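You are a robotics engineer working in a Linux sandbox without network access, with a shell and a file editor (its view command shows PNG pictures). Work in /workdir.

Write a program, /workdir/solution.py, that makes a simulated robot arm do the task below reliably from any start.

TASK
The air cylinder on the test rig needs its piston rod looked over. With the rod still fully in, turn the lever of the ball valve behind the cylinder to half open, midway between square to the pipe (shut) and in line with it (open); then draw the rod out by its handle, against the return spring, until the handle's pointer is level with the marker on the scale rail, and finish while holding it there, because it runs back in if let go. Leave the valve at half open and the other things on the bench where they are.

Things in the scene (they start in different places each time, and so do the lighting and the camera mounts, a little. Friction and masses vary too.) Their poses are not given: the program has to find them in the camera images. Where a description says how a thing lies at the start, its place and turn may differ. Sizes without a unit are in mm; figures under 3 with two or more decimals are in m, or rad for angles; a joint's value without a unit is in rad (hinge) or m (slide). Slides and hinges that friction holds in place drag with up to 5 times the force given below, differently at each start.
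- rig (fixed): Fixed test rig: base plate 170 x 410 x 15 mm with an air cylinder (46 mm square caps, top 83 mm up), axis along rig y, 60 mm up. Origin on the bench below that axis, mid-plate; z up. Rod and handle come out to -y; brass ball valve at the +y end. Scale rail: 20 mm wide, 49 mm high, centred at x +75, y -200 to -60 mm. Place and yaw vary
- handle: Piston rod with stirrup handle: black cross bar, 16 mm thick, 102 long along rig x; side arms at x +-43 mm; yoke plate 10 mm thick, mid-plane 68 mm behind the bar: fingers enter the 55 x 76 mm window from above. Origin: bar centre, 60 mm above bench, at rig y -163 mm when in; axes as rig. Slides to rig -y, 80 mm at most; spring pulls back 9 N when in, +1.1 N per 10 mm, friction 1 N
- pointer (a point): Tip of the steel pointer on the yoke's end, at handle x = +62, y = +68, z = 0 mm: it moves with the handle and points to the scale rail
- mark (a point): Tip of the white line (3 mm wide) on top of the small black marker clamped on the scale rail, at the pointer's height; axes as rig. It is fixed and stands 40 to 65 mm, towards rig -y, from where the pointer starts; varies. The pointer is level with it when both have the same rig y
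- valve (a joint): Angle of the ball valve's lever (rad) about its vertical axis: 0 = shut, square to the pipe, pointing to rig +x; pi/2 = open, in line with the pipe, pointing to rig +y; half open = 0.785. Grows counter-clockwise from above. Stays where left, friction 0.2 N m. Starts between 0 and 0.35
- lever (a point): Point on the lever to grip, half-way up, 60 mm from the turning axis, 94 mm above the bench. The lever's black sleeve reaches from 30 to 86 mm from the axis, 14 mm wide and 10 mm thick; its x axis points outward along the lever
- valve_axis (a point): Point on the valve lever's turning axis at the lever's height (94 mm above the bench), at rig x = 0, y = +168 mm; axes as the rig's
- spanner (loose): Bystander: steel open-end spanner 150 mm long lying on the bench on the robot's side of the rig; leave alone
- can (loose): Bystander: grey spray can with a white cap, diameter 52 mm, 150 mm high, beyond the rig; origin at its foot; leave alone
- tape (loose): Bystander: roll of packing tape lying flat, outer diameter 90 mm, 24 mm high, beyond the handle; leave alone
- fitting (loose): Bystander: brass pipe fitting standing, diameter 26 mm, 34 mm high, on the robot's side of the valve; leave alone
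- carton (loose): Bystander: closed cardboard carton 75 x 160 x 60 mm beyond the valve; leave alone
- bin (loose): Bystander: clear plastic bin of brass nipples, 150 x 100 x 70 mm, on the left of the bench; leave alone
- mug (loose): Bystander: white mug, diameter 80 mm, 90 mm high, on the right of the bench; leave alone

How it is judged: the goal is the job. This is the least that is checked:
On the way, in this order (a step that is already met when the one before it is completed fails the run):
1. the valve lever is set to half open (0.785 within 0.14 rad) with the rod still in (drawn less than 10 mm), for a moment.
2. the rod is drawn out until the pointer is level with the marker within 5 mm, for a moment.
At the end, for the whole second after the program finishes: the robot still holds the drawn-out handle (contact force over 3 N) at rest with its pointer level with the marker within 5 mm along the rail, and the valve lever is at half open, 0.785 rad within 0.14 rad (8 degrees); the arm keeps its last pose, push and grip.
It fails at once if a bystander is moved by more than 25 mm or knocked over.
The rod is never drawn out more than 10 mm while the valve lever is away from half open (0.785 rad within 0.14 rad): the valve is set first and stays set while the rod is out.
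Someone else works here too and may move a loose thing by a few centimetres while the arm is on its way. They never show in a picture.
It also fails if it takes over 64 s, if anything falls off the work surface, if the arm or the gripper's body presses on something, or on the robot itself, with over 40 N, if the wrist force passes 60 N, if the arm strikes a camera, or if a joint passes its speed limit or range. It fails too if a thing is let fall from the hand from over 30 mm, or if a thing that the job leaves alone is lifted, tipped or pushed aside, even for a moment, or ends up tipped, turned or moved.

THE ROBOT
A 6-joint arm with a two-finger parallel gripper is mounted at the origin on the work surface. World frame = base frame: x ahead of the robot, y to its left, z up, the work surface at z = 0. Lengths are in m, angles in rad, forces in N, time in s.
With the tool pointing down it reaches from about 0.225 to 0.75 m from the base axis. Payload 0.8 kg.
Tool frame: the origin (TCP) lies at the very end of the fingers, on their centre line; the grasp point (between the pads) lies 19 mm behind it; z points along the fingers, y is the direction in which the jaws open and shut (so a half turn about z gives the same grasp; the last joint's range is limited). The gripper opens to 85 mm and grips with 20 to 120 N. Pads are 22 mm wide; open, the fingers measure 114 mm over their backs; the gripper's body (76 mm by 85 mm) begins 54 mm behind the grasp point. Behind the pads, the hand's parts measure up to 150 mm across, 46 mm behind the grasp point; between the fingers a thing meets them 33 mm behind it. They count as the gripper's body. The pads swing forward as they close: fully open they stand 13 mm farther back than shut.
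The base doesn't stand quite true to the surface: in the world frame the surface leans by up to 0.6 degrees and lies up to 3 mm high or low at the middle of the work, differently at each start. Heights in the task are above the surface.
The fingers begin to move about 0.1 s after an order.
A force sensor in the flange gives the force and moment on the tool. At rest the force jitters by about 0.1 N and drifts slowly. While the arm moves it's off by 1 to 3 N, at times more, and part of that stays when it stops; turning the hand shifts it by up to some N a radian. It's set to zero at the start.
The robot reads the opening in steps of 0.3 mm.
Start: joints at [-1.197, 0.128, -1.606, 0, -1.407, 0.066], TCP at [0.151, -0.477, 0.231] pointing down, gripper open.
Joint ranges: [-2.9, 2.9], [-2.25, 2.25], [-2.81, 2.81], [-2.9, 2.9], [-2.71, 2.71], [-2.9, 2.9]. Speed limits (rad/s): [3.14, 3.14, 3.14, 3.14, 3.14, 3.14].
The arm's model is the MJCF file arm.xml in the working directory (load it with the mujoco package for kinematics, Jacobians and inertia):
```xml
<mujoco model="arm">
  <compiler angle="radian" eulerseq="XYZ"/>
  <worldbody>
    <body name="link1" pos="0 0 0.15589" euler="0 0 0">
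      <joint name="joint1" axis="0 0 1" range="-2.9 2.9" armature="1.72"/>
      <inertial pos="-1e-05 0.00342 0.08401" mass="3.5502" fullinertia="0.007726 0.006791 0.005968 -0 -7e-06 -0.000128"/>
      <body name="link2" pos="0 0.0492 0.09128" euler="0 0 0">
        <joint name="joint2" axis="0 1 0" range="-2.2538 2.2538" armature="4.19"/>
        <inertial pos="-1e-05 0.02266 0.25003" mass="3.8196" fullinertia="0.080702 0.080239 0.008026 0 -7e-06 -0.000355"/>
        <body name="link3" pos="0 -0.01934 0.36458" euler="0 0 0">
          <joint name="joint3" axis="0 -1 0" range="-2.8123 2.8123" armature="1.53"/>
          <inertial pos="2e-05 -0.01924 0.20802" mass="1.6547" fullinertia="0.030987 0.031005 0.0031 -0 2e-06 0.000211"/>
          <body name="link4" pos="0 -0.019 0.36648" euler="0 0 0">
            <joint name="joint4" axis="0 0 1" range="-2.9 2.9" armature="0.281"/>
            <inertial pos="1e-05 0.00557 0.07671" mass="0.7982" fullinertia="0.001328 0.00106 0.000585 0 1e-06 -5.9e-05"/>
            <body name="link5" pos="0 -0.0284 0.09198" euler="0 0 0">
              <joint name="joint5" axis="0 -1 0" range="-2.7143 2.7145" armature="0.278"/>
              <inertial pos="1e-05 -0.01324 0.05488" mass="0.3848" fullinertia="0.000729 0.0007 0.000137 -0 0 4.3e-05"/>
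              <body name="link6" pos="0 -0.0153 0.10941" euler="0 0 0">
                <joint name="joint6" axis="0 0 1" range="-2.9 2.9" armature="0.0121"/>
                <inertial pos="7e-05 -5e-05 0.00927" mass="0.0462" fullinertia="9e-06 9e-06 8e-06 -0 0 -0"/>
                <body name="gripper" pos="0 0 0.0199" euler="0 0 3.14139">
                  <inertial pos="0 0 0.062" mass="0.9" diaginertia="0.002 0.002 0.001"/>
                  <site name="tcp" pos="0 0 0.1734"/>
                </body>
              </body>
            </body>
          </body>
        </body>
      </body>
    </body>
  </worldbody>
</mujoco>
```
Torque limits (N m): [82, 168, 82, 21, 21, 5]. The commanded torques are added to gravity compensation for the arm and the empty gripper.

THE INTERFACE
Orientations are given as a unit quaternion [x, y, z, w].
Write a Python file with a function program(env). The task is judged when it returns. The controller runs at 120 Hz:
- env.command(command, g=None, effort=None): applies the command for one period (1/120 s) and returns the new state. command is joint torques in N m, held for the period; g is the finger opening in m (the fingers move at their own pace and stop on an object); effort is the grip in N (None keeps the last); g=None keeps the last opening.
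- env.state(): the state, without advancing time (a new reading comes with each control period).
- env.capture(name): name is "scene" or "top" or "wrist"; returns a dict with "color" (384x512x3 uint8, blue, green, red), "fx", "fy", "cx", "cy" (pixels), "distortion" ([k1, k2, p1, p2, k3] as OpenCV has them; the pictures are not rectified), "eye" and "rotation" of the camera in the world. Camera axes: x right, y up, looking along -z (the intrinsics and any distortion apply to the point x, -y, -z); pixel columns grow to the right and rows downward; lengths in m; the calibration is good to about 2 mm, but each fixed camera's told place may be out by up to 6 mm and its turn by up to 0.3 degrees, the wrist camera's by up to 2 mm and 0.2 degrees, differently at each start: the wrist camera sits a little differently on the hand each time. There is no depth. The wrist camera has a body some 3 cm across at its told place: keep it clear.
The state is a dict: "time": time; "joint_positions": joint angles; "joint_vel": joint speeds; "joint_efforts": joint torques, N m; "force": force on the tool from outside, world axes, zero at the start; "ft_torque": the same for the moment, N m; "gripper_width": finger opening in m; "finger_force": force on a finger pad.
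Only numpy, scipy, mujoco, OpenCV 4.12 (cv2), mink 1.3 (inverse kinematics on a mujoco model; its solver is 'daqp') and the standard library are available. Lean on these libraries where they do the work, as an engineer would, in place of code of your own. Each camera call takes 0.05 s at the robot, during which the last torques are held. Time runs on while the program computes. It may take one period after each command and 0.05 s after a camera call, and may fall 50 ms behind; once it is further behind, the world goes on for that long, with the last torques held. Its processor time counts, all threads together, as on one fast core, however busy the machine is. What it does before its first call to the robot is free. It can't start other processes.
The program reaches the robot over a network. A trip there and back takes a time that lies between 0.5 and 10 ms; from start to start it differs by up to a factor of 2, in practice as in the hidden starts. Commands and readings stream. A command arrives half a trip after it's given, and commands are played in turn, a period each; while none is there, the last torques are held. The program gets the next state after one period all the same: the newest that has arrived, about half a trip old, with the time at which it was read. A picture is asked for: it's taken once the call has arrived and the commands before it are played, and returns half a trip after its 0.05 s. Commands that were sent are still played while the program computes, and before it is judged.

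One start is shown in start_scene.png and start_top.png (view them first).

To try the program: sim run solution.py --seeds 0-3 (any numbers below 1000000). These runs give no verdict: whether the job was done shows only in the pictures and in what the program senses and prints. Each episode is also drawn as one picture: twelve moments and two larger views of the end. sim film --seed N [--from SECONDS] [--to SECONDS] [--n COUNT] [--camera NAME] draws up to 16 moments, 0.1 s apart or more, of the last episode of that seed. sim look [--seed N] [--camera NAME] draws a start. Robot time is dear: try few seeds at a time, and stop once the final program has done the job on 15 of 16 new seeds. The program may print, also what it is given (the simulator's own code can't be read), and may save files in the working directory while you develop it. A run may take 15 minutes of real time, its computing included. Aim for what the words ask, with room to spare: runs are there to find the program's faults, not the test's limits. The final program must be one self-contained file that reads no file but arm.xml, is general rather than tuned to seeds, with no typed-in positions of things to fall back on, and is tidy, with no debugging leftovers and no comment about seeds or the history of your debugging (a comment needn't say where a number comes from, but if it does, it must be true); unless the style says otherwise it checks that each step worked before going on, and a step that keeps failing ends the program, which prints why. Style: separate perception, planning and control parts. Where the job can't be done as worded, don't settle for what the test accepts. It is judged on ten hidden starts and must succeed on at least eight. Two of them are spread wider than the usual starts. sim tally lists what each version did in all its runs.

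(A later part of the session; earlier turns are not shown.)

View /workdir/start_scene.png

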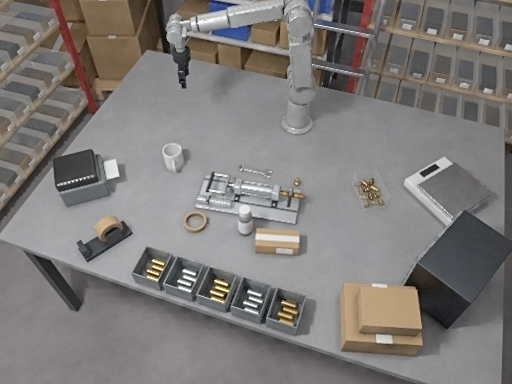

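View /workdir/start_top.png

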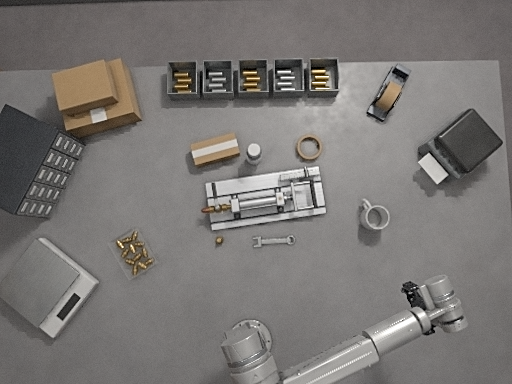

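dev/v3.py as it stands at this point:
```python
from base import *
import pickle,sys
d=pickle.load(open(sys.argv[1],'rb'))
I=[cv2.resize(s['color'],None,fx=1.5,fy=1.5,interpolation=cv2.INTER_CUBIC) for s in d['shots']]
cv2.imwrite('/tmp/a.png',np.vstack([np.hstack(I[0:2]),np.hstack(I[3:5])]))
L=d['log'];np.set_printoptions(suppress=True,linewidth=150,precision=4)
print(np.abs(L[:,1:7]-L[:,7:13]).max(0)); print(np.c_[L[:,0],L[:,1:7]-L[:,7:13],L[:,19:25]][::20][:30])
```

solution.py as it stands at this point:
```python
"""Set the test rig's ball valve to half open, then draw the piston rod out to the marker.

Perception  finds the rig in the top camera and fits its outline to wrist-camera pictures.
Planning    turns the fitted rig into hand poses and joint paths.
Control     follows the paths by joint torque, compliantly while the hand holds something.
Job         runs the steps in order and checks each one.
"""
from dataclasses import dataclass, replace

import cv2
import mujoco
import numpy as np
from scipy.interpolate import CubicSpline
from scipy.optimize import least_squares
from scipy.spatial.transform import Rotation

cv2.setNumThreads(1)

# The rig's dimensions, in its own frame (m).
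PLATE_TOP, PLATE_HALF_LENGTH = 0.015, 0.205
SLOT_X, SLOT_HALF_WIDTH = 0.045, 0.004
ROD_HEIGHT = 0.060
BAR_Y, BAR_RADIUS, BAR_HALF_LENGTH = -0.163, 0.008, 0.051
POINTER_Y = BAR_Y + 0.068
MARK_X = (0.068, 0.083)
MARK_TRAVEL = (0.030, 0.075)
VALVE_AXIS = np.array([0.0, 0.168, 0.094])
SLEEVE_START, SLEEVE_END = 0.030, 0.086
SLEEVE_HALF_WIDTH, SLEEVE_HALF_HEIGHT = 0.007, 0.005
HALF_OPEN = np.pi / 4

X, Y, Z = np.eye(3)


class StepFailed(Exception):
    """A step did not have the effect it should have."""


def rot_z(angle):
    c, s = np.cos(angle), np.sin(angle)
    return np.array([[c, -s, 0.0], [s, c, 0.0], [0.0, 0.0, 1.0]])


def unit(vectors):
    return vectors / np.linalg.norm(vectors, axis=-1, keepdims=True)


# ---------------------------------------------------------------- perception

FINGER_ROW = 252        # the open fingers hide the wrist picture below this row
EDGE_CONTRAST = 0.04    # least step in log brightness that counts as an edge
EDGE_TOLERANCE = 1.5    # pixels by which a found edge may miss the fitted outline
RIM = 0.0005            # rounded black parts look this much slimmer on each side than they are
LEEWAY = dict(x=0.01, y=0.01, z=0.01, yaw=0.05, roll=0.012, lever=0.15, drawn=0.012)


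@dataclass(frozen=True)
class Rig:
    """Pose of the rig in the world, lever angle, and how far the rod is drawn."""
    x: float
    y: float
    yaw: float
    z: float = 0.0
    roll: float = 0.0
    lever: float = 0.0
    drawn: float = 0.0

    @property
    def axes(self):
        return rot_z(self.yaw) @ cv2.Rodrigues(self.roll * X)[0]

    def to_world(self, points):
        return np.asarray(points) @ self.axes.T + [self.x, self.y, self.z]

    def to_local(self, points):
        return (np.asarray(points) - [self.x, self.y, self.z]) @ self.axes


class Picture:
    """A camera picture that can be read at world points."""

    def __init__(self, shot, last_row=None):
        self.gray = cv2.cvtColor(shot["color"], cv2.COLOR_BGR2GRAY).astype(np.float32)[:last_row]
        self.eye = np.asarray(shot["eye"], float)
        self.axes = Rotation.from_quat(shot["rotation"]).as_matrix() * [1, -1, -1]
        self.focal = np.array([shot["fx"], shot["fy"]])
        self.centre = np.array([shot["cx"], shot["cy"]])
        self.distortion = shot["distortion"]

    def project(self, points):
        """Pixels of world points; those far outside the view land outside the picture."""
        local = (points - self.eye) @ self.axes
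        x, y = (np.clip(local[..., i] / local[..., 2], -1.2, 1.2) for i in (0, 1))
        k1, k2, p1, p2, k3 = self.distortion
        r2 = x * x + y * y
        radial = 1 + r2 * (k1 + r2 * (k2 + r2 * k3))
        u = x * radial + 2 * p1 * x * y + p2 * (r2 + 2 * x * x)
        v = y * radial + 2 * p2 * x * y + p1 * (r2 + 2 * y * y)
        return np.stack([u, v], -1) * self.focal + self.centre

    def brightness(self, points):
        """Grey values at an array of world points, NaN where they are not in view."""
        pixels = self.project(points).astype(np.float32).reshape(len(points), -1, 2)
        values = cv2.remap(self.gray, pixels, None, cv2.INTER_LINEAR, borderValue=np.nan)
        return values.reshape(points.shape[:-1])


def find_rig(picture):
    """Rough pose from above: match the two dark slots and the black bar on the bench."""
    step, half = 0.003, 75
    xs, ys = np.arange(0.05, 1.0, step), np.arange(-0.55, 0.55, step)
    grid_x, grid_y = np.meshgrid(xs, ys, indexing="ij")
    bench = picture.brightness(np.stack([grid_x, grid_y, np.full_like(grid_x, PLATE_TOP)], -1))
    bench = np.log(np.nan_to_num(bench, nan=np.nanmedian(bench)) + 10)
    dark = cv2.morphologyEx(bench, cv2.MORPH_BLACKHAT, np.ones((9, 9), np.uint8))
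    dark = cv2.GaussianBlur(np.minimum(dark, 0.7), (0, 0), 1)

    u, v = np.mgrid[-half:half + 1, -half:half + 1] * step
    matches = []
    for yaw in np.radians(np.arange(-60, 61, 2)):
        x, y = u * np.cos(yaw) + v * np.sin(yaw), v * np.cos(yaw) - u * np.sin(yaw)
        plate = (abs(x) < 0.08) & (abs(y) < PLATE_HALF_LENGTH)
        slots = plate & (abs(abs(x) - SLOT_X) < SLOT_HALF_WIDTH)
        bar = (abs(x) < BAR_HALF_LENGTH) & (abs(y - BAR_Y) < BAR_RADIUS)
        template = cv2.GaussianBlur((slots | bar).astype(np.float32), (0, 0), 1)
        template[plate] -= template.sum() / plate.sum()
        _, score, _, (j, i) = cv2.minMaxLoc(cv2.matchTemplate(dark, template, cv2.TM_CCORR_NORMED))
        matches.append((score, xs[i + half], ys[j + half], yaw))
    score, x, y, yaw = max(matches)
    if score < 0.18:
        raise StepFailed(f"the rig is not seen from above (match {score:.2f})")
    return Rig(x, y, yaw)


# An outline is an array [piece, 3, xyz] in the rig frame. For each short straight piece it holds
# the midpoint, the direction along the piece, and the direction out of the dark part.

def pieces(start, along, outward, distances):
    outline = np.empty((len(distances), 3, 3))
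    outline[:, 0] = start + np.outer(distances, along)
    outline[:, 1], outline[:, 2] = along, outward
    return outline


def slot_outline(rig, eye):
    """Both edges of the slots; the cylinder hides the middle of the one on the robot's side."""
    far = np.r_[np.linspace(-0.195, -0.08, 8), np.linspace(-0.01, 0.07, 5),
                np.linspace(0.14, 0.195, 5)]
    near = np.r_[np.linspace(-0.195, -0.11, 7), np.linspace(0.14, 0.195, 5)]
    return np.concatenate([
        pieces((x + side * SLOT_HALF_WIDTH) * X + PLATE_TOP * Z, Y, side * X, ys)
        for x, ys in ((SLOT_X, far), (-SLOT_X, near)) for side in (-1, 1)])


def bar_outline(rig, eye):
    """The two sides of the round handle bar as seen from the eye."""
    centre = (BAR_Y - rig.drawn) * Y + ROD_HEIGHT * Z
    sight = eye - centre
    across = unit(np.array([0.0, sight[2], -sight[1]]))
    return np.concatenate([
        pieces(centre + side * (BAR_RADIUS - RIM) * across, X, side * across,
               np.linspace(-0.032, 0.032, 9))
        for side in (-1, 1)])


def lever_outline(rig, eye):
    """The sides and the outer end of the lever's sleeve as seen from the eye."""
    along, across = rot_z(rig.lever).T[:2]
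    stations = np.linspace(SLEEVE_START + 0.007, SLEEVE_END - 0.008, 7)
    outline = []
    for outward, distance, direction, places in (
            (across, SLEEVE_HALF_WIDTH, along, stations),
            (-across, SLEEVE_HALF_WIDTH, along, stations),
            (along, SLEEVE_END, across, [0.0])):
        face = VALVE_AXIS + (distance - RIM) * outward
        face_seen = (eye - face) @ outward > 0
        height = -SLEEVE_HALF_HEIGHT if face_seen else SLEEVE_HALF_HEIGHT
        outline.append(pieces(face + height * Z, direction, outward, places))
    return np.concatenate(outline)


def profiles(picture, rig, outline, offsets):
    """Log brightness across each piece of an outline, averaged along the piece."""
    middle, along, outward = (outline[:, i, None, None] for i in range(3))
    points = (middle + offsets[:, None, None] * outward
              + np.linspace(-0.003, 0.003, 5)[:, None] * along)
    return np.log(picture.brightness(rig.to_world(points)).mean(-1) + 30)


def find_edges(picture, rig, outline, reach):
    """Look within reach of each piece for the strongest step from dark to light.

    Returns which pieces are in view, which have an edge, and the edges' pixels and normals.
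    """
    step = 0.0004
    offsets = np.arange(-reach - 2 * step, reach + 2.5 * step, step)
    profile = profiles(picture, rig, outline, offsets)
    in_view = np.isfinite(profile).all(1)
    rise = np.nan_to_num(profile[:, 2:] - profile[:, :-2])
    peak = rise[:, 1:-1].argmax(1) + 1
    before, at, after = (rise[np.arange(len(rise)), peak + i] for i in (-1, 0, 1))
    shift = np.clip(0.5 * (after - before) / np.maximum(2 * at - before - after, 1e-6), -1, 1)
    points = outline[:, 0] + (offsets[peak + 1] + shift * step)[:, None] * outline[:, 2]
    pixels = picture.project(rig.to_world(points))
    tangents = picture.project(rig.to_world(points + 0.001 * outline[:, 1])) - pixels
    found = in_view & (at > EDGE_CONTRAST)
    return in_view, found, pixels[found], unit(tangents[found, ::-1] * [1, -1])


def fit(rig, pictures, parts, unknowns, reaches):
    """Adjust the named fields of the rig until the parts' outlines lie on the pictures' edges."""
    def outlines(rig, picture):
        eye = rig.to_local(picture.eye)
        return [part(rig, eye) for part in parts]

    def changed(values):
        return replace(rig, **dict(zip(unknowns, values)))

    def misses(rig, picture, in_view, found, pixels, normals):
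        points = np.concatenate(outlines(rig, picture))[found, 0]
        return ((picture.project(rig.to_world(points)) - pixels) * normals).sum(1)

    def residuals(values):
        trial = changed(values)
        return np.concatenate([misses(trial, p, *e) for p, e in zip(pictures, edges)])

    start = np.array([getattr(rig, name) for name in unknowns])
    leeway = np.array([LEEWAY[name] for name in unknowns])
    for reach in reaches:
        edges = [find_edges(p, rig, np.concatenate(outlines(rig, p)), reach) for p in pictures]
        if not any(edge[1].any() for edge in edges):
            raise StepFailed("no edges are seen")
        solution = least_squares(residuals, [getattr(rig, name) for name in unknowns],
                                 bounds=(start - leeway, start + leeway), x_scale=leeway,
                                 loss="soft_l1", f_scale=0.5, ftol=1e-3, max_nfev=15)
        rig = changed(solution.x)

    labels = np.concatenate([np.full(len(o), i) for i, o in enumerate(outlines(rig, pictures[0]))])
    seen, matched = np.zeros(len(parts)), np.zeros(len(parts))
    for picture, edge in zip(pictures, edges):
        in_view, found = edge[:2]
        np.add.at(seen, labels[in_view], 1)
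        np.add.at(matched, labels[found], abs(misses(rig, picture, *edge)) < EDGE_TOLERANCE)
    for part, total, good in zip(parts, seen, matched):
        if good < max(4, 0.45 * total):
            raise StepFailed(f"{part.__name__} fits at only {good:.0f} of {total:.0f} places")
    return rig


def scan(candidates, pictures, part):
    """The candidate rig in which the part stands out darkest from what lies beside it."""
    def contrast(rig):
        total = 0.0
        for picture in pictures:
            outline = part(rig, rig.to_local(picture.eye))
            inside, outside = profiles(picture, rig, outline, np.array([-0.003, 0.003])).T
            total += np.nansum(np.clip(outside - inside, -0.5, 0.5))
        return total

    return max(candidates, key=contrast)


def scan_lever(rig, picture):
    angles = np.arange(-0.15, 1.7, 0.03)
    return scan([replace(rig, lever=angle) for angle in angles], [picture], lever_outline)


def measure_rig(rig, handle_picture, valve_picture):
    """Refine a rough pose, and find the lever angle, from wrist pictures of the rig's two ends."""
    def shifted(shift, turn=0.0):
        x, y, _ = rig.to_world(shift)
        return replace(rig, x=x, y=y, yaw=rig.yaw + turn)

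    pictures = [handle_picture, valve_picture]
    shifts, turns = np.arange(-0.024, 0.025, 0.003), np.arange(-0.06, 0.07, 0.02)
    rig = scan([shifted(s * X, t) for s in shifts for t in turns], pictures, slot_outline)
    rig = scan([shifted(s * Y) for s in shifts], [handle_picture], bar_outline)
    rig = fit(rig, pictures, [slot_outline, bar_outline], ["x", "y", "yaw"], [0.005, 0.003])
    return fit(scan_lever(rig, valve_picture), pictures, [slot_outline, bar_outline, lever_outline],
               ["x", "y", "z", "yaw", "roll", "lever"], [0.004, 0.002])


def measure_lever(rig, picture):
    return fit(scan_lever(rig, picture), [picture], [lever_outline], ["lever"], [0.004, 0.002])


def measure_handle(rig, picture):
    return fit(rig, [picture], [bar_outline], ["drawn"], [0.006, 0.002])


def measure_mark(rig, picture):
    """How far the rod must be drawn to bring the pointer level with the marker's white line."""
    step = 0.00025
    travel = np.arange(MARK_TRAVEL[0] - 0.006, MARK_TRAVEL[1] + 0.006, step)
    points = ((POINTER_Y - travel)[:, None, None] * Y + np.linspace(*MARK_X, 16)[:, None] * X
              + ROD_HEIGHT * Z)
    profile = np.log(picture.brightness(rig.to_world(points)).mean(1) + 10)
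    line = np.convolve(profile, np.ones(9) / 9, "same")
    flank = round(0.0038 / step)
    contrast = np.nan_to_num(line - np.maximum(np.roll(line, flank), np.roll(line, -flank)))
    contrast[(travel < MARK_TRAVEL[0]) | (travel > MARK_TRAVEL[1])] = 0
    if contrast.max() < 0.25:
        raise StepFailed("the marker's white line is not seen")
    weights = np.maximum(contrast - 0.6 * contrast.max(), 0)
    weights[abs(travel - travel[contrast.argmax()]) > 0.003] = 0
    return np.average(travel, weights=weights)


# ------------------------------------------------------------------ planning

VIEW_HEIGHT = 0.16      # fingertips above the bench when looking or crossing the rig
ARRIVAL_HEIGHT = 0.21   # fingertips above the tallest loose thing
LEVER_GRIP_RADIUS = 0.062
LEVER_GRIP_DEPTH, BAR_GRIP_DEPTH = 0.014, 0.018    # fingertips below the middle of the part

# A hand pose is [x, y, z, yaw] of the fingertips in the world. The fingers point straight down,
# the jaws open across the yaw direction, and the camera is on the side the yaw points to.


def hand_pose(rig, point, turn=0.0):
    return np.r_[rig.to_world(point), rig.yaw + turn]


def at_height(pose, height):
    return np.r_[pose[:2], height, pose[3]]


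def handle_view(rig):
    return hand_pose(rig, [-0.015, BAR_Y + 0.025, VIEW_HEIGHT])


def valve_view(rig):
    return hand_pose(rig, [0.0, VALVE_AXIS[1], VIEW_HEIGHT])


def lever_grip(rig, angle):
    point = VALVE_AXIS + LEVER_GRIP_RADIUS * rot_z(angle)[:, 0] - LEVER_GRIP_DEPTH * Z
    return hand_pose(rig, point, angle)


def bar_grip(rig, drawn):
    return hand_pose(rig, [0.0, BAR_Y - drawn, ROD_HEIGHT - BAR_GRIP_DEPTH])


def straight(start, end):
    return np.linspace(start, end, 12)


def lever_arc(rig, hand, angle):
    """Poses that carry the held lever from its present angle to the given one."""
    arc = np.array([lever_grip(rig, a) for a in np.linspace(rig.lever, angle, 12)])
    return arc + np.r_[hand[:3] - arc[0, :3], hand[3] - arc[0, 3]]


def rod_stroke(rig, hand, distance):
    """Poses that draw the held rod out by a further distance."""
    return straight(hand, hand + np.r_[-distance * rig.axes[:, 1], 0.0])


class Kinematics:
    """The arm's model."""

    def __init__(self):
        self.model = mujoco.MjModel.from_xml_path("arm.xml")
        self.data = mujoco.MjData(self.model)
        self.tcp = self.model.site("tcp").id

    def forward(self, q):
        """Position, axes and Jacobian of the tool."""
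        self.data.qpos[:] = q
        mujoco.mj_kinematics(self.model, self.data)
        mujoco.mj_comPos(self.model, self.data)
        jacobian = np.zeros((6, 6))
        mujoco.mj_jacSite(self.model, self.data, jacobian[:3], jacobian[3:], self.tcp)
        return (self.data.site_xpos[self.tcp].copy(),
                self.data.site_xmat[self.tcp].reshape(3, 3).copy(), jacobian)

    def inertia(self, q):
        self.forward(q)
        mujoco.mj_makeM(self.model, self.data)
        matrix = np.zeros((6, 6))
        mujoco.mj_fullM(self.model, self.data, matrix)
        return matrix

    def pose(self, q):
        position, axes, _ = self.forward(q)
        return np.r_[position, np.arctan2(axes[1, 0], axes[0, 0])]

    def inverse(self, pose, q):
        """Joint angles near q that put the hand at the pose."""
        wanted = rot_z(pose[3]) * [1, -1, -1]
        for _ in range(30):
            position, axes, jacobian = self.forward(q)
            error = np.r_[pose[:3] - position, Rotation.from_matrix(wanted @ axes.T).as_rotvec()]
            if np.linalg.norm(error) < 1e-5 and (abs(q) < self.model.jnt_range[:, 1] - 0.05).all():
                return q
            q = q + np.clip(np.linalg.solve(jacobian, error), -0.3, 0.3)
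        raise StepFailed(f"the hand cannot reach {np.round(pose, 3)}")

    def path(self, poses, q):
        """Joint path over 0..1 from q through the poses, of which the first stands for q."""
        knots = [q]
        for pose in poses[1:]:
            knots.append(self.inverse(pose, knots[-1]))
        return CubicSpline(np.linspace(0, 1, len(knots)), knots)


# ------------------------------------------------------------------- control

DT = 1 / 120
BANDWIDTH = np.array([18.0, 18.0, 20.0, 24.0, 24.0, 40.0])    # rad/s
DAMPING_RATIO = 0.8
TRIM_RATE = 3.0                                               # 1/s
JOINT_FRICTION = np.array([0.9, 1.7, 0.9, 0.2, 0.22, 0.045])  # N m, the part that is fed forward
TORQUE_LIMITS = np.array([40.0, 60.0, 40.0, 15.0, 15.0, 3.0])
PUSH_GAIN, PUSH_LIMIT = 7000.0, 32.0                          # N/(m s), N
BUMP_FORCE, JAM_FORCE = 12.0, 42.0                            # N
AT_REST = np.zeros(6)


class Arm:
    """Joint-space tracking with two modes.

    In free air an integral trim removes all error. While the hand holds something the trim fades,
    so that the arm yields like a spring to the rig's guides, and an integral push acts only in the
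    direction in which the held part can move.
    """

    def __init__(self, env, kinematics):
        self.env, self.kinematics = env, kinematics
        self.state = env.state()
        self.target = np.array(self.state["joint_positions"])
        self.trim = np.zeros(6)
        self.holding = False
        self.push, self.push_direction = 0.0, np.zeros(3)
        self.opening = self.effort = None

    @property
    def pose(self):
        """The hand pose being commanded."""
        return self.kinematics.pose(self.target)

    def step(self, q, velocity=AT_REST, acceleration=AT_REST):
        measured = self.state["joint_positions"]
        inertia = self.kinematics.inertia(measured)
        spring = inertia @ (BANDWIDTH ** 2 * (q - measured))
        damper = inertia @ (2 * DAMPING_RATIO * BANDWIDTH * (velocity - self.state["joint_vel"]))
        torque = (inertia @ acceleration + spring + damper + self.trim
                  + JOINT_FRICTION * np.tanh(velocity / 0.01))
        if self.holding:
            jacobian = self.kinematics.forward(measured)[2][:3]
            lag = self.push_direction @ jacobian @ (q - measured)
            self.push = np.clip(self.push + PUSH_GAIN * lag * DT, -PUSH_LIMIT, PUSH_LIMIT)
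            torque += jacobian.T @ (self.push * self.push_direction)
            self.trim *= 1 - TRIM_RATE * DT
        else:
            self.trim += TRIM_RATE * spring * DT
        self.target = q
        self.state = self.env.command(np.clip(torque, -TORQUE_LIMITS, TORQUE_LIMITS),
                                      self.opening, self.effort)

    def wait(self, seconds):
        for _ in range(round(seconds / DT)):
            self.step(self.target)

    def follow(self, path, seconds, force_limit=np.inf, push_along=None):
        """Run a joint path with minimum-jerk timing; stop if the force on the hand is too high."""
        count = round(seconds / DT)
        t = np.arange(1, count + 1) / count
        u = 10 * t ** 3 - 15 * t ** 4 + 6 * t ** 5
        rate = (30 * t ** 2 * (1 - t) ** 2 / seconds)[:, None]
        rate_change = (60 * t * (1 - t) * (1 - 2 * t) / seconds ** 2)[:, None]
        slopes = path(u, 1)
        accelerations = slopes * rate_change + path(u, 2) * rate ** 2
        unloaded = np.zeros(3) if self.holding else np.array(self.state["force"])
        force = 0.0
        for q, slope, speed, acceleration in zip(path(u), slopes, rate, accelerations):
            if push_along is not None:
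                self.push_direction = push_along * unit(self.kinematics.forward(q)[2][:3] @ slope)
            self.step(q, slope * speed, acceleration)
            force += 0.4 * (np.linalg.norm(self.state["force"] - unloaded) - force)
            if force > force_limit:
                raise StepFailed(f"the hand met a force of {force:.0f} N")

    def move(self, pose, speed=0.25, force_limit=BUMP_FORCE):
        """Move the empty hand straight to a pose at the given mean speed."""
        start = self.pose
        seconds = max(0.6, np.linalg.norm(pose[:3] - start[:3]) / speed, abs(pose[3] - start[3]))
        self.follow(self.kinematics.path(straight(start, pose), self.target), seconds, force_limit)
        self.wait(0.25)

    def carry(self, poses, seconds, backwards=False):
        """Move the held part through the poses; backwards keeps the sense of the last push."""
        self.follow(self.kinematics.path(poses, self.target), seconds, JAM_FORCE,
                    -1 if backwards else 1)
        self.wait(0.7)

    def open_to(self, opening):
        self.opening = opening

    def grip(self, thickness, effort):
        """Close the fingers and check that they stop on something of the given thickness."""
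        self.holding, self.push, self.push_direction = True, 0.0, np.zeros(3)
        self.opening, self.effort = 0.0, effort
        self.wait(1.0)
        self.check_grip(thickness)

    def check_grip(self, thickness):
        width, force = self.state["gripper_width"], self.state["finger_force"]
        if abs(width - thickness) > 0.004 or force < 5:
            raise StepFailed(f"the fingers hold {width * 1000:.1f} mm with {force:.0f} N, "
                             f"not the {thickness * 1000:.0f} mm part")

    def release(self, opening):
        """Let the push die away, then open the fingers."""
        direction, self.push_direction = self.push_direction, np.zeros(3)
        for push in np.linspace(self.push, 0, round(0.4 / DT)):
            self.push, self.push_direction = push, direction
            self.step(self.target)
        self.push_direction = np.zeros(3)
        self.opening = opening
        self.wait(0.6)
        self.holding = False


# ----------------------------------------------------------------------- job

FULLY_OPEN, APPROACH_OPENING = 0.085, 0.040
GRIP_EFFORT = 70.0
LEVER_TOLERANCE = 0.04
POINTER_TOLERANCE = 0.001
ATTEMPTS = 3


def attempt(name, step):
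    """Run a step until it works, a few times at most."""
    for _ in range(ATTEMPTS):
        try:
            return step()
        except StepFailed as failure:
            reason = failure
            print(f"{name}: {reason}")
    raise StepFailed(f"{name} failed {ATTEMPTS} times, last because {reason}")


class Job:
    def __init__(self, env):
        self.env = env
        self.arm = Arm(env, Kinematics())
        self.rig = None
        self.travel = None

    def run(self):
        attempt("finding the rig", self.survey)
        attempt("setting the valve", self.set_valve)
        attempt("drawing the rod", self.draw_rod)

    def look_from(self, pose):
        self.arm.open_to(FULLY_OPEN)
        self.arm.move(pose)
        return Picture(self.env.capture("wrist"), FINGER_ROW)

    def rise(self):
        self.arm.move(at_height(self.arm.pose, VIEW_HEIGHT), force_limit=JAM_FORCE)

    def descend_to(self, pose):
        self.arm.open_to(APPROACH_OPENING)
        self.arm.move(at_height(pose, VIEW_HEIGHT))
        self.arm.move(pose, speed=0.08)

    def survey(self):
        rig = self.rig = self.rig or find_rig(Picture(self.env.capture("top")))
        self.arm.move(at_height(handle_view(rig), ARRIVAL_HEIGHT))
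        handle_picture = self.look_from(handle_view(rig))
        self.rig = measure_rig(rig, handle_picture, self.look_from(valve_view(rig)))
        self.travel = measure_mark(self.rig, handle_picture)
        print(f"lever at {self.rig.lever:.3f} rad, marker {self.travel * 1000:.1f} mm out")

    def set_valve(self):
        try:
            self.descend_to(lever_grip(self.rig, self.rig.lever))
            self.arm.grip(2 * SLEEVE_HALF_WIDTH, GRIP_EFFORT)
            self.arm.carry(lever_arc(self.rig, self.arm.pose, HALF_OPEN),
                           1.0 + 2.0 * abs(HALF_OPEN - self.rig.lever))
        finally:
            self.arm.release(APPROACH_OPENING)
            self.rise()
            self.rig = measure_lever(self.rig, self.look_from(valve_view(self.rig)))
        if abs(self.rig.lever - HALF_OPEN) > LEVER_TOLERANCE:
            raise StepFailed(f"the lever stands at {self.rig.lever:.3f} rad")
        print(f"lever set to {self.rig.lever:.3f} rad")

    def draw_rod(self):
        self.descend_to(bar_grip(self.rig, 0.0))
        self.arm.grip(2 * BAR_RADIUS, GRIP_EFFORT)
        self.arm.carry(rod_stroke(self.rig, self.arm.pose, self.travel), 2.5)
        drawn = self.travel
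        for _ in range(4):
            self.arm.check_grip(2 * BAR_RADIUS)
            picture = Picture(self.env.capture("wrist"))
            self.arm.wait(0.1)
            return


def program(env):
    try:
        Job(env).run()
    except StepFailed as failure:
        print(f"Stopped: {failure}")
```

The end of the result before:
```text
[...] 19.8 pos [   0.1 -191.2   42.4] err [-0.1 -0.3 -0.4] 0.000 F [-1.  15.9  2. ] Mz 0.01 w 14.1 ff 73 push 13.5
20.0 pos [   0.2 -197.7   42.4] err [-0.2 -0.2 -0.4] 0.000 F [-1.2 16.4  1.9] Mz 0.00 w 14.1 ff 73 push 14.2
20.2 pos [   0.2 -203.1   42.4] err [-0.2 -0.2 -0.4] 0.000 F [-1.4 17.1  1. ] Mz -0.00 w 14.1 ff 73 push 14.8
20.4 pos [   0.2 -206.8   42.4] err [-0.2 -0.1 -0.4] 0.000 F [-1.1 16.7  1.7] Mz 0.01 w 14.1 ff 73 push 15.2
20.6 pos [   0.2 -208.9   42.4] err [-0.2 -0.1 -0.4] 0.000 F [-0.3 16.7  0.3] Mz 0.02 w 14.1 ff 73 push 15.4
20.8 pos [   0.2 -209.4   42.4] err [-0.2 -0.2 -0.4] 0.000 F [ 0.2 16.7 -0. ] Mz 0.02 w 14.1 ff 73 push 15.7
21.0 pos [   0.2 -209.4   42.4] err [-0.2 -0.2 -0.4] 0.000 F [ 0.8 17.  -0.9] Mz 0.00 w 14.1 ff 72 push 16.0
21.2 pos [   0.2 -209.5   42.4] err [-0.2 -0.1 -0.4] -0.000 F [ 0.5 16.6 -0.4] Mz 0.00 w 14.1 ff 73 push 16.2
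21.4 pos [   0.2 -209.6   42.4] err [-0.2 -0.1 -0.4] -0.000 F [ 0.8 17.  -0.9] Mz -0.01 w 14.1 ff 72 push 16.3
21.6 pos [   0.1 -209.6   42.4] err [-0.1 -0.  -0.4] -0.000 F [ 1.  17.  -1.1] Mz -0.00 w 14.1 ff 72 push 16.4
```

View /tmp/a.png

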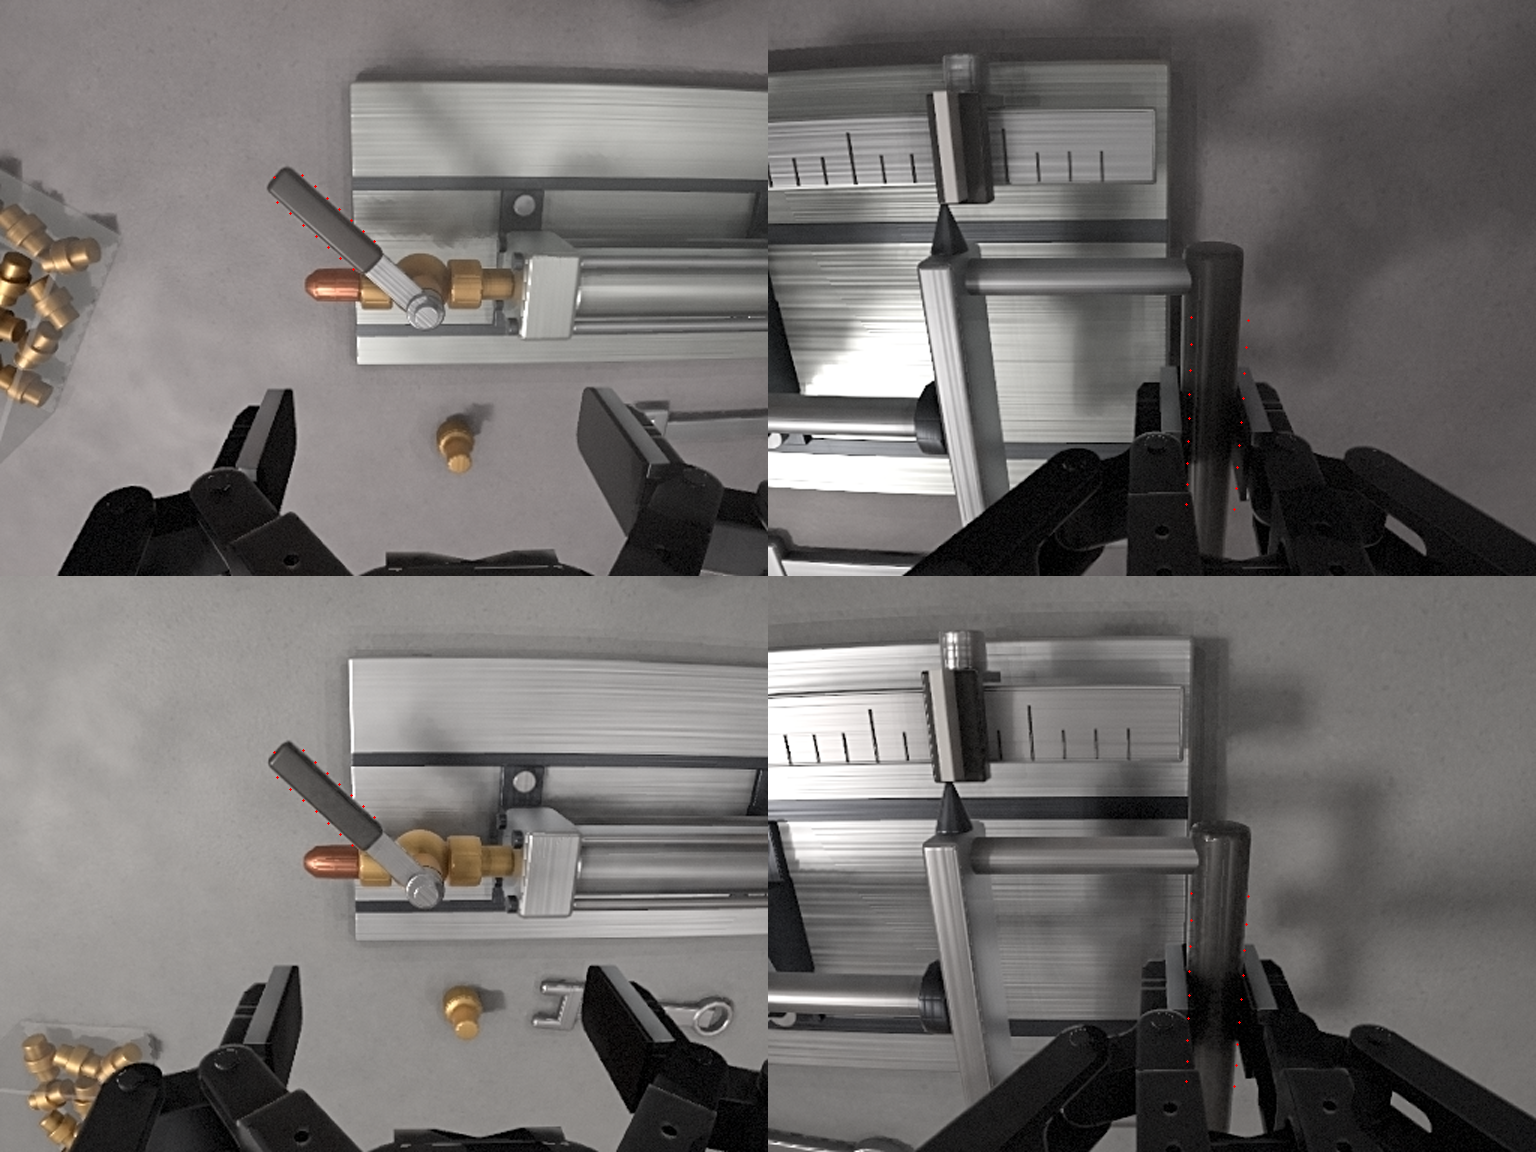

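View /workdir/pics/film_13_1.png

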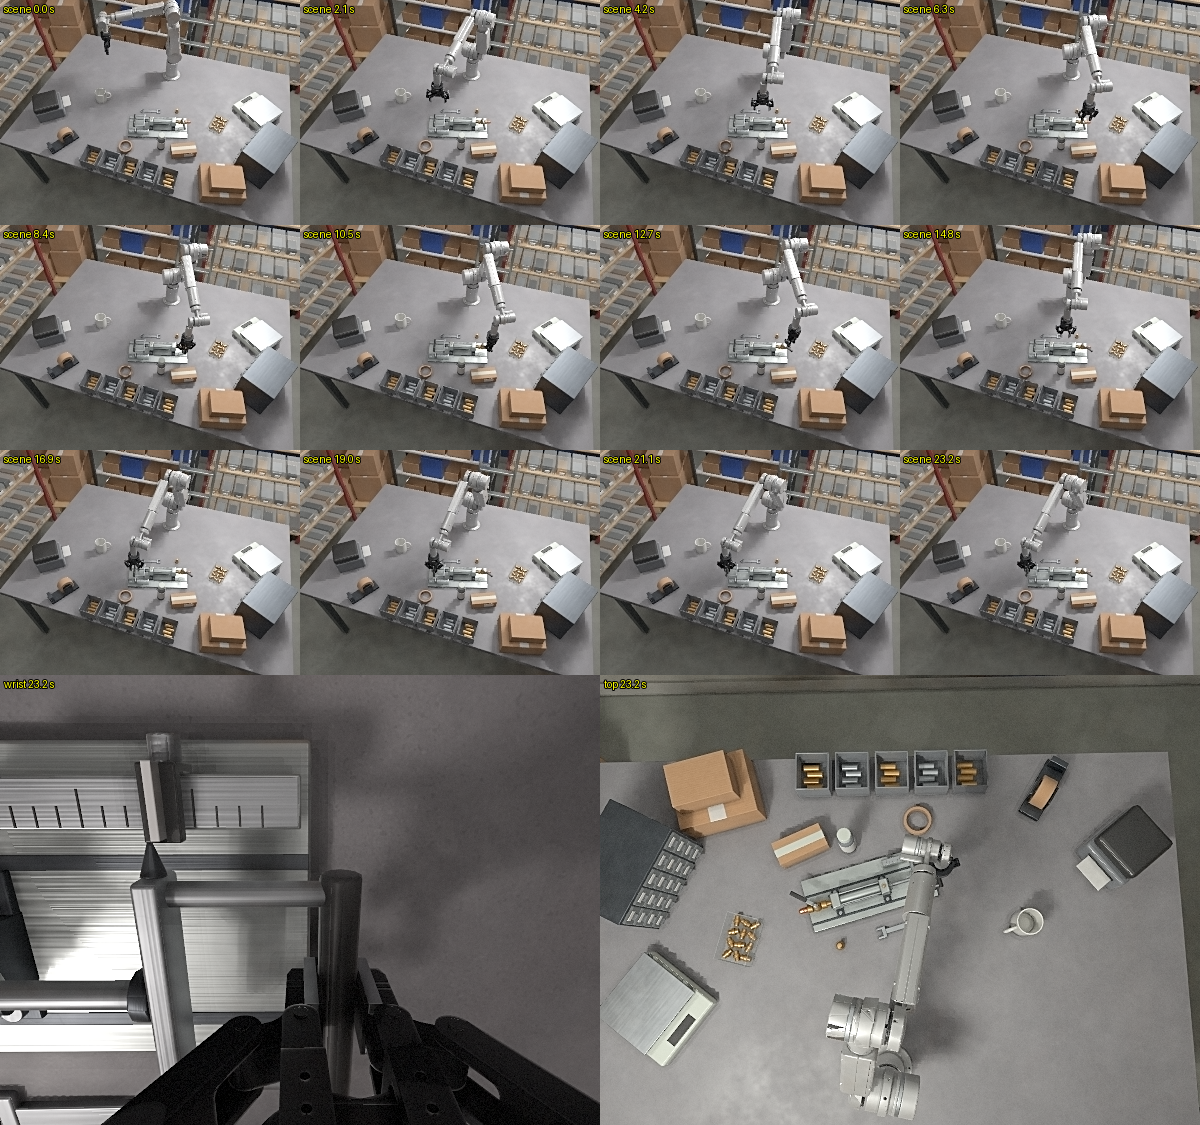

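```bash
cd /workdir; python - <<'E'
s=open('solution.py').read()
s=s.replace('''MARK_X = (0.068, 0.083)
''','''POINTER_X, MARK_X = (0.056, 0.060), (0.067, 0.083)    # the stretches of each that are looked at
''')
s=s.replace(", lever=0.15, drawn=0.012)",", lever=0.15)")
s=s.replace('''    """Pose of the rig in the world, lever angle, and how far the rod is drawn."""''','''    """Pose of the rig in the world, and the angle of its valve lever."""''').replace("    drawn: float = 0.0\n","")
s=s.replace('''    """The two sides of the round handle bar as seen from the eye."""
    centre = (BAR_Y - rig.drawn) * Y''','''    """The two sides of the round handle bar, with the rod in, as seen from the eye."""
    centre = BAR_Y * Y''')
s=s.replace('''            inside, outside = profiles(picture, rig, outline, np.array([-0.003, 0.003])).T
            total += np.nansum(np.clip(outside - inside, -0.5, 0.5))
''','''            profile = profiles(picture, rig, outline, np.array([-0.003, -0.0015, -0.0005, 0.003]))
            total += np.nansum(np.clip(profile[:, -1] - profile[:, :-1].min(1), -0.5, 0.5))
''')
a=s.index("def measure_handle");b=s.index("# ------------------------------------------------------------------ planning")
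s=s[:a]+'''def find_stripe(rig, picture, x_range, travel_range, sign, flank):
    """Rod travel at which a light (sign +1) or dark (-1) stripe lies at the pointer's height.

    The stripe runs along rig x and must differ from what lies the flank distance to either side.
    """
    step = 0.0002
    travel = np.arange(travel_range[0] - 0.006, travel_range[1] + 0.006, step)
    points = ((POINTER_Y - travel)[:, None, None] * Y + np.linspace(*x_range, 16)[:, None] * X
              + ROD_HEIGHT * Z)
    profile = sign * np.log(picture.brightness(rig.to_world(points)).mean(1) + 10)
    profile = np.convolve(profile, np.ones(5) / 5, "same")
    shift = round(flank / step)
    contrast = np.nan_to_num(profile - np.maximum(np.roll(profile, shift), np.roll(profile, -shift)))
    contrast[(travel < travel_range[0]) | (travel > travel_range[1])] = 0
    if contrast.max() < STRIPE_CONTRAST:
        raise StepFailed("the marker's line is not seen" if sign > 0 else "the pointer is not seen")
    weights = np.maximum(contrast - 0.5 * contrast.max(), 0)
    weights[abs(travel - travel[contrast.argmax()]) > flank] = 0
    return np.average(travel, weights=weights)


def measure_mark(rig, picture, travel_range=MARK_TRAVEL):
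    """How far the rod must be drawn to bring the pointer level with the marker's white line."""
    return find_stripe(rig, picture, MARK_X, travel_range, +1, 0.0028)


def measure_gap(rig, picture, travel):
    """How far the pointer is short of the marker, both being near the given travel."""
    mark = measure_mark(rig, picture, (travel - 0.004, travel + 0.004))
    return mark - find_stripe(rig, picture, POINTER_X, (travel - 0.009, travel + 0.009), -1, 0.004)


'''+s[b:]
s=s.replace('''EDGE_TOLERANCE =''','''STRIPE_CONTRAST = 0.15  # likewise for the marker's line and the pointer
EDGE_TOLERANCE =''')
s=s.replace('''def bar_grip(rig, drawn):
    return hand_pose(rig, [0.0, BAR_Y - drawn,''','''def bar_grip(rig):
    return hand_pose(rig, [0.0, BAR_Y,''')
s=s.replace('''def valve_view(rig):
    return hand_pose(rig, [0.0, VALVE_AXIS[1], VIEW_HEIGHT])''','''def valve_view(rig, aside=0.0):
    return hand_pose(rig, [0.0, VALVE_AXIS[1] + aside, VIEW_HEIGHT])''')
s=s.replace('''    return arc + np.r_[hand[:3] - arc[0, :3], hand[3] - arc[0, 3]]''','''    return arc + hand - arc[0]''')
s=s.replace('BUMP_FORCE, JAM_FORCE = 12.0, 42.0','BUMP_FORCE, JAM_FORCE = 15.0, 42.0')
s=s.replace('''    def step(self, q,''','''    @property
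    def measured_pose(self):
        return self.kinematics.pose(self.state["joint_positions"])

    def step(self, q,''')
s=s.replace('''            if force > force_limit:
''','''            if force > force_limit:
                self.target = np.array(self.state["joint_positions"])
                self.wait(0.2)
''')
s=s.replace('''        """Move the held part through the poses; backwards keeps the sense of the last push."""''','''        """Move the held part through the poses; backwards if that is against the push's sense."""''')
a=s.index("    def grip(self");b=s.index("def program(env)")
s=s[:a]+'''    def grip(self, thickness, effort):
        """Close on a part of the given thickness and settle where the fingers centre the hand."""
        self.holding = True
        self.opening, self.effort = 0.0, effort
        self.wait(0.8)
        centred = self.kinematics.inverse(np.r_[self.measured_pose[:3], self.pose[3]], self.target)
        self.follow(CubicSpline([0, 1], [self.target, centred]), 0.3, JAM_FORCE)
        self.check_grip(thickness)

    def check_grip(self, thickness):
        width, force = self.state["gripper_width"], self.state["finger_force"]
        if abs(width - (thickness - PAD_SQUEEZE)) > 0.004 or force < 5:
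            raise StepFailed(f"the fingers hold {width * 1000:.1f} mm with {force:.0f} N, "
                             f"not the {thickness * 1000:.0f} mm part")

    def release(self, opening):
        """Let the push die away, then open the fingers."""
        for push in np.linspace(self.push, 0, round(0.4 / DT)):
            self.push = push
            self.step(self.target)
        self.push, self.push_direction = 0.0, np.zeros(3)
        self.opening = opening
        self.wait(0.6)
        self.holding = False


# ----------------------------------------------------------------------- job

FULLY_OPEN, APPROACH_OPENING = 0.085, 0.040
GRIP_EFFORT = 70.0
LEVER_TOLERANCE = 0.04
POINTER_TOLERANCE = 0.001


def attempt(name, step, recover=None, tries=3):
    """Run a step until it works, recovering before each new try."""
    for number in range(tries):
        try:
            if number and recover:
                recover()
            return step()
        except StepFailed as failure:
            reason = failure
            print(f"{name}: {reason}")
    raise StepFailed(f"{name} failed {tries} times, last because {reason}")


class Job:
    def __init__(self, env):
        self.env = env
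        self.arm = Arm(env, Kinematics())
        self.rig = None
        self.travel = None      # rod travel that brings the pointer to the marker
        self.gap = None         # how far the pointer was last seen short of the marker

    def run(self):
        attempt("finding the rig", self.approach_rig)
        attempt("measuring the rig", self.survey)
        attempt("setting the valve", self.set_valve, self.let_go_of_lever)
        attempt("drawing the rod", self.draw_rod, self.let_go_of_handle)
        attempt("levelling the pointer", self.check_pointer, self.close_gap, tries=5)

    def look_from(self, pose):
        self.arm.open_to(FULLY_OPEN)
        self.arm.move(pose)
        return Picture(self.env.capture("wrist"), FINGER_ROW)

    def take_hold(self, pose, thickness):
        self.arm.open_to(APPROACH_OPENING)
        self.arm.move(at_height(pose, VIEW_HEIGHT))
        self.arm.move(pose, speed=0.08)
        self.arm.grip(thickness, GRIP_EFFORT)

    def withdraw(self):
        self.arm.release(APPROACH_OPENING)
        self.arm.move(at_height(self.arm.pose, VIEW_HEIGHT), force_limit=JAM_FORCE)

    def approach_rig(self):
        self.rig = find_rig(Picture(self.env.capture("top")))
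        self.arm.move(at_height(handle_view(self.rig), ARRIVAL_HEIGHT))

    def survey(self):
        handle_picture = self.look_from(handle_view(self.rig))
        self.rig = measure_rig(self.rig, handle_picture, self.look_from(valve_view(self.rig)))
        self.travel = measure_mark(self.rig, handle_picture)
        print(f"lever at {self.rig.lever:.3f} rad, marker {self.travel * 1000:.1f} mm out")

    def set_valve(self):
        turn = HALF_OPEN - self.rig.lever
        if abs(turn) > LEVER_TOLERANCE:
            self.take_hold(lever_grip(self.rig, self.rig.lever), 2 * SLEEVE_HALF_WIDTH)
            self.arm.carry(lever_arc(self.rig, self.arm.pose, HALF_OPEN), 1.0 + 2.0 * abs(turn))
            self.arm.check_grip(2 * SLEEVE_HALF_WIDTH)
            self.let_go_of_lever()
        if abs(self.rig.lever - HALF_OPEN) > LEVER_TOLERANCE:
            raise StepFailed(f"the lever stands at {self.rig.lever:.3f} rad")
        print(f"lever set to {self.rig.lever:.3f} rad")

    def let_go_of_lever(self):
        """Withdraw and see where the lever stands, from another side if the view is poor."""
        self.withdraw()
        views = (valve_view(self.rig, aside) for aside in (0.02, 0.07, -0.04))
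        self.rig = attempt("reading the lever",
                           lambda: measure_lever(self.rig, self.look_from(next(views))))

    def draw_rod(self):
        self.take_hold(bar_grip(self.rig), 2 * BAR_RADIUS)
        self.arm.carry(rod_stroke(self.rig, self.arm.pose, self.travel), 2.5)
        self.arm.check_grip(2 * BAR_RADIUS)

    def let_go_of_handle(self):
        """Ease the rod back in, withdraw and measure the rig afresh."""
        drawn = BAR_Y - self.rig.to_local(self.arm.pose[:3])[1]
        if self.arm.holding and drawn > 0.004:
            self.arm.carry(rod_stroke(self.rig, self.arm.pose, -drawn), 2.0, backwards=True)
        self.withdraw()
        self.survey()
        self.set_valve()

    def check_pointer(self):
        self.gap = None
        self.arm.check_grip(2 * BAR_RADIUS)
        self.gap = measure_gap(self.rig, Picture(self.env.capture("wrist")), self.travel)
        self.arm.wait(0.1)
        if abs(self.gap) > POINTER_TOLERANCE:
            raise StepFailed(f"the pointer is {self.gap * 1000:+.1f} mm short of the marker")
        print(f"holding the pointer {abs(self.gap) * 1000:.1f} mm from the marker")

    def close_gap(self):
        if self.gap is None:
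            self.arm.wait(0.2)
            return
        lag = (self.arm.measured_pose - self.arm.pose)[:3] @ self.rig.axes[:, 1]
        distance = self.gap - lag
        self.arm.carry(rod_stroke(self.rig, self.arm.pose, distance), 1.0, backwards=distance < 0)


'''+s[b:]
s=s.replace("AT_REST = np","PAD_SQUEEZE = 0.002                                           # m\nAT_REST = np")
open('solution.py','w').write(s)
E
cat > dev/t5.py <<'E'
import sys;sys.path.insert(0,'.')
import solution as S
from solution import *
import pickle,glob
src=open('solution.py').read().replace("    if contrast.max() < STRIPE_CONTRAST:","    print('  c%+d %.2f'%(sign,contrast.max()),end='')\n    if contrast.max() < STRIPE_CONTRAST:").replace("        if good < max(4","        print(' %s %d/%d'%(part.__name__[:3],good,total),end='')\n        if good < max(4").replace("    if score < 0.18","    print('score %.2f'%score,end='')\n    if score < 0.18")
exec(src.replace("@dataclass","@dataclass"))
for f in sys.argv[1:] or sorted(glob.glob('data/r_*.pkl')):
  try:
    d=pickle.load(open(f,'rb'));sh=d['shots']
    print(f,end=' ')
    r=measure_rig(find_rig(Picture(sh[0])),Picture(sh[1],FINGER_ROW),Picture(sh[2],FINGER_ROW))
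    t=measure_mark(r,Picture(sh[1],FINGER_ROW))
    l=measure_lever(r,Picture(sh[3],FINGER_ROW)).lever
    g=measure_gap(r,Picture(sh[-1]),t)
    print('\n    rig %.3f %.3f %.2f lev %.3f->%.3f travel %.1f gap %.2f'%(r.x,r.y,r.yaw,r.lever,l,t*1e3,g*1e3))
  except StepFailed as e: print('FAIL',e)
E
python dev/t5.py
mkdir -p looks; for s in $(seq 100 123); do p=$(sim look --seed $s --camera top | awk '{print $2}'); cp $p looks/$s.png; done
cat > dev/t6.py <<'E'
import sys;sys.path.insert(0,'.')
import pickle,glob
exec(open('solution.py').read().replace("    if score < 0.18","    print('score %.2f rival %.2f'%(score,max([m[0] for m in matches if np.hypot(m[1]-x,m[2]-y)>.025 or abs(m[3]-yaw)>.15])),end='')\n    if score < 0.18"))
sh=pickle.load(open('data/g1.pkl','rb'))['top'];T=[]
for f in sorted(glob.glob('looks/*.png')):
    sh['color']=cv2.imread(f);p=Picture(sh);r=find_rig(p);print(' ',f,'%.3f %.3f %.2f'%(r.x,r.y,r.yaw))
    A,B=np.meshgrid(np.arange(.25,-.15,-.002),np.arange(.3,-.4,-.002),indexing='ij')
    uv=p.project(r.to_world(np.stack([A,B,A*0+.015],-1))).astype('f4')
    im=cv2.remap(sh['color'],uv,None,cv2.INTER_CUBIC);cv2.rectangle(im,(47,75),(252,160),(0,0,255));T.append(im)
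cv2.imwrite('/tmp/a.png',np.vstack([np.hstack(T[i:i+4]) for i in range(0,24,4)]))
E
python dev/t6.py
```

View /tmp/a.png

```text
data/r_3531983.pkl score 0.33 slo 59/70 bar 18/18 slo 60/70 bar 18/18 lev 15/15  c+1 1.41 lev 12/15  c+1 0.95  c-1 1.06
    rig 0.521 -0.001 -0.25 lev 0.019->0.796 travel 46.7 gap -0.99
data/r_3570097.pkl score 0.39 slo 65/70 bar 18/18 slo 64/70 bar 18/18 lev 15/15  c+1 0.77 lev 13/15  c+1 0.98  c-1 0.99
    rig 0.541 0.046 0.27 lev 0.148->0.803 travel 54.1 gap 1.24
score 0.37 rival 0.23  looks/100.png 0.560 0.032 -0.28
score 0.38 rival 0.24  looks/101.png 0.578 -0.139 0.03
score 0.30 rival 0.18  looks/102.png 0.533 0.077 -0.10
score 0.42 rival 0.19  looks/103.png 0.458 0.020 0.21
score 0.37 rival 0.22  looks/104.png 0.506 0.011 -0.24
score 0.24 rival 0.15  looks/105.png 0.515 0.089 -0.03
score 0.32 rival 0.20  looks/106.png 0.518 -0.052 0.00
score 0.35 rival 0.22  looks/107.png 0.548 -0.064 0.14
score 0.31 rival 0.20  looks/108.png 0.449 -0.052 -0.14
score 0.38 rival 0.25  looks/109.png 0.575 0.020 -0.14
score 0.35 rival 0.22  looks/110.png 0.575 0.077 0.00
score 0.38 rival 0.23  looks/111.png 0.476 -0.034 0.10
score 0.30 rival 0.18  looks/112.png 0.521 0.026 -0.31
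score 0.38 rival 0.20  looks/113.png 0.482 0.014 0.07
score 0.28 rival 0.20  looks/114.png 0.458 0.020 0.10
score 0.32 rival 0.17  looks/115.png 0.521 -0.022 0.21
score 0.35 rival 0.20  looks/116.png 0.578 0.041 0.28
score 0.29 rival 0.15  looks/117.png 0.446 0.071 -0.10
score 0.37 rival 0.18  looks/118.png 0.467 -0.022 -0.17
score 0.37 rival 0.27  looks/119.png 0.473 0.020 -0.24
score 0.35 rival 0.23  looks/120.png 0.503 -0.097 0.10
score 0.33 rival 0.15  looks/121.png 0.539 0.062 0.03
score 0.31 rival 0.19  looks/122.png 0.509 -0.058 -0.17
score 0.29 rival 0.18  looks/123.png 0.491 0.020 -0.21
```

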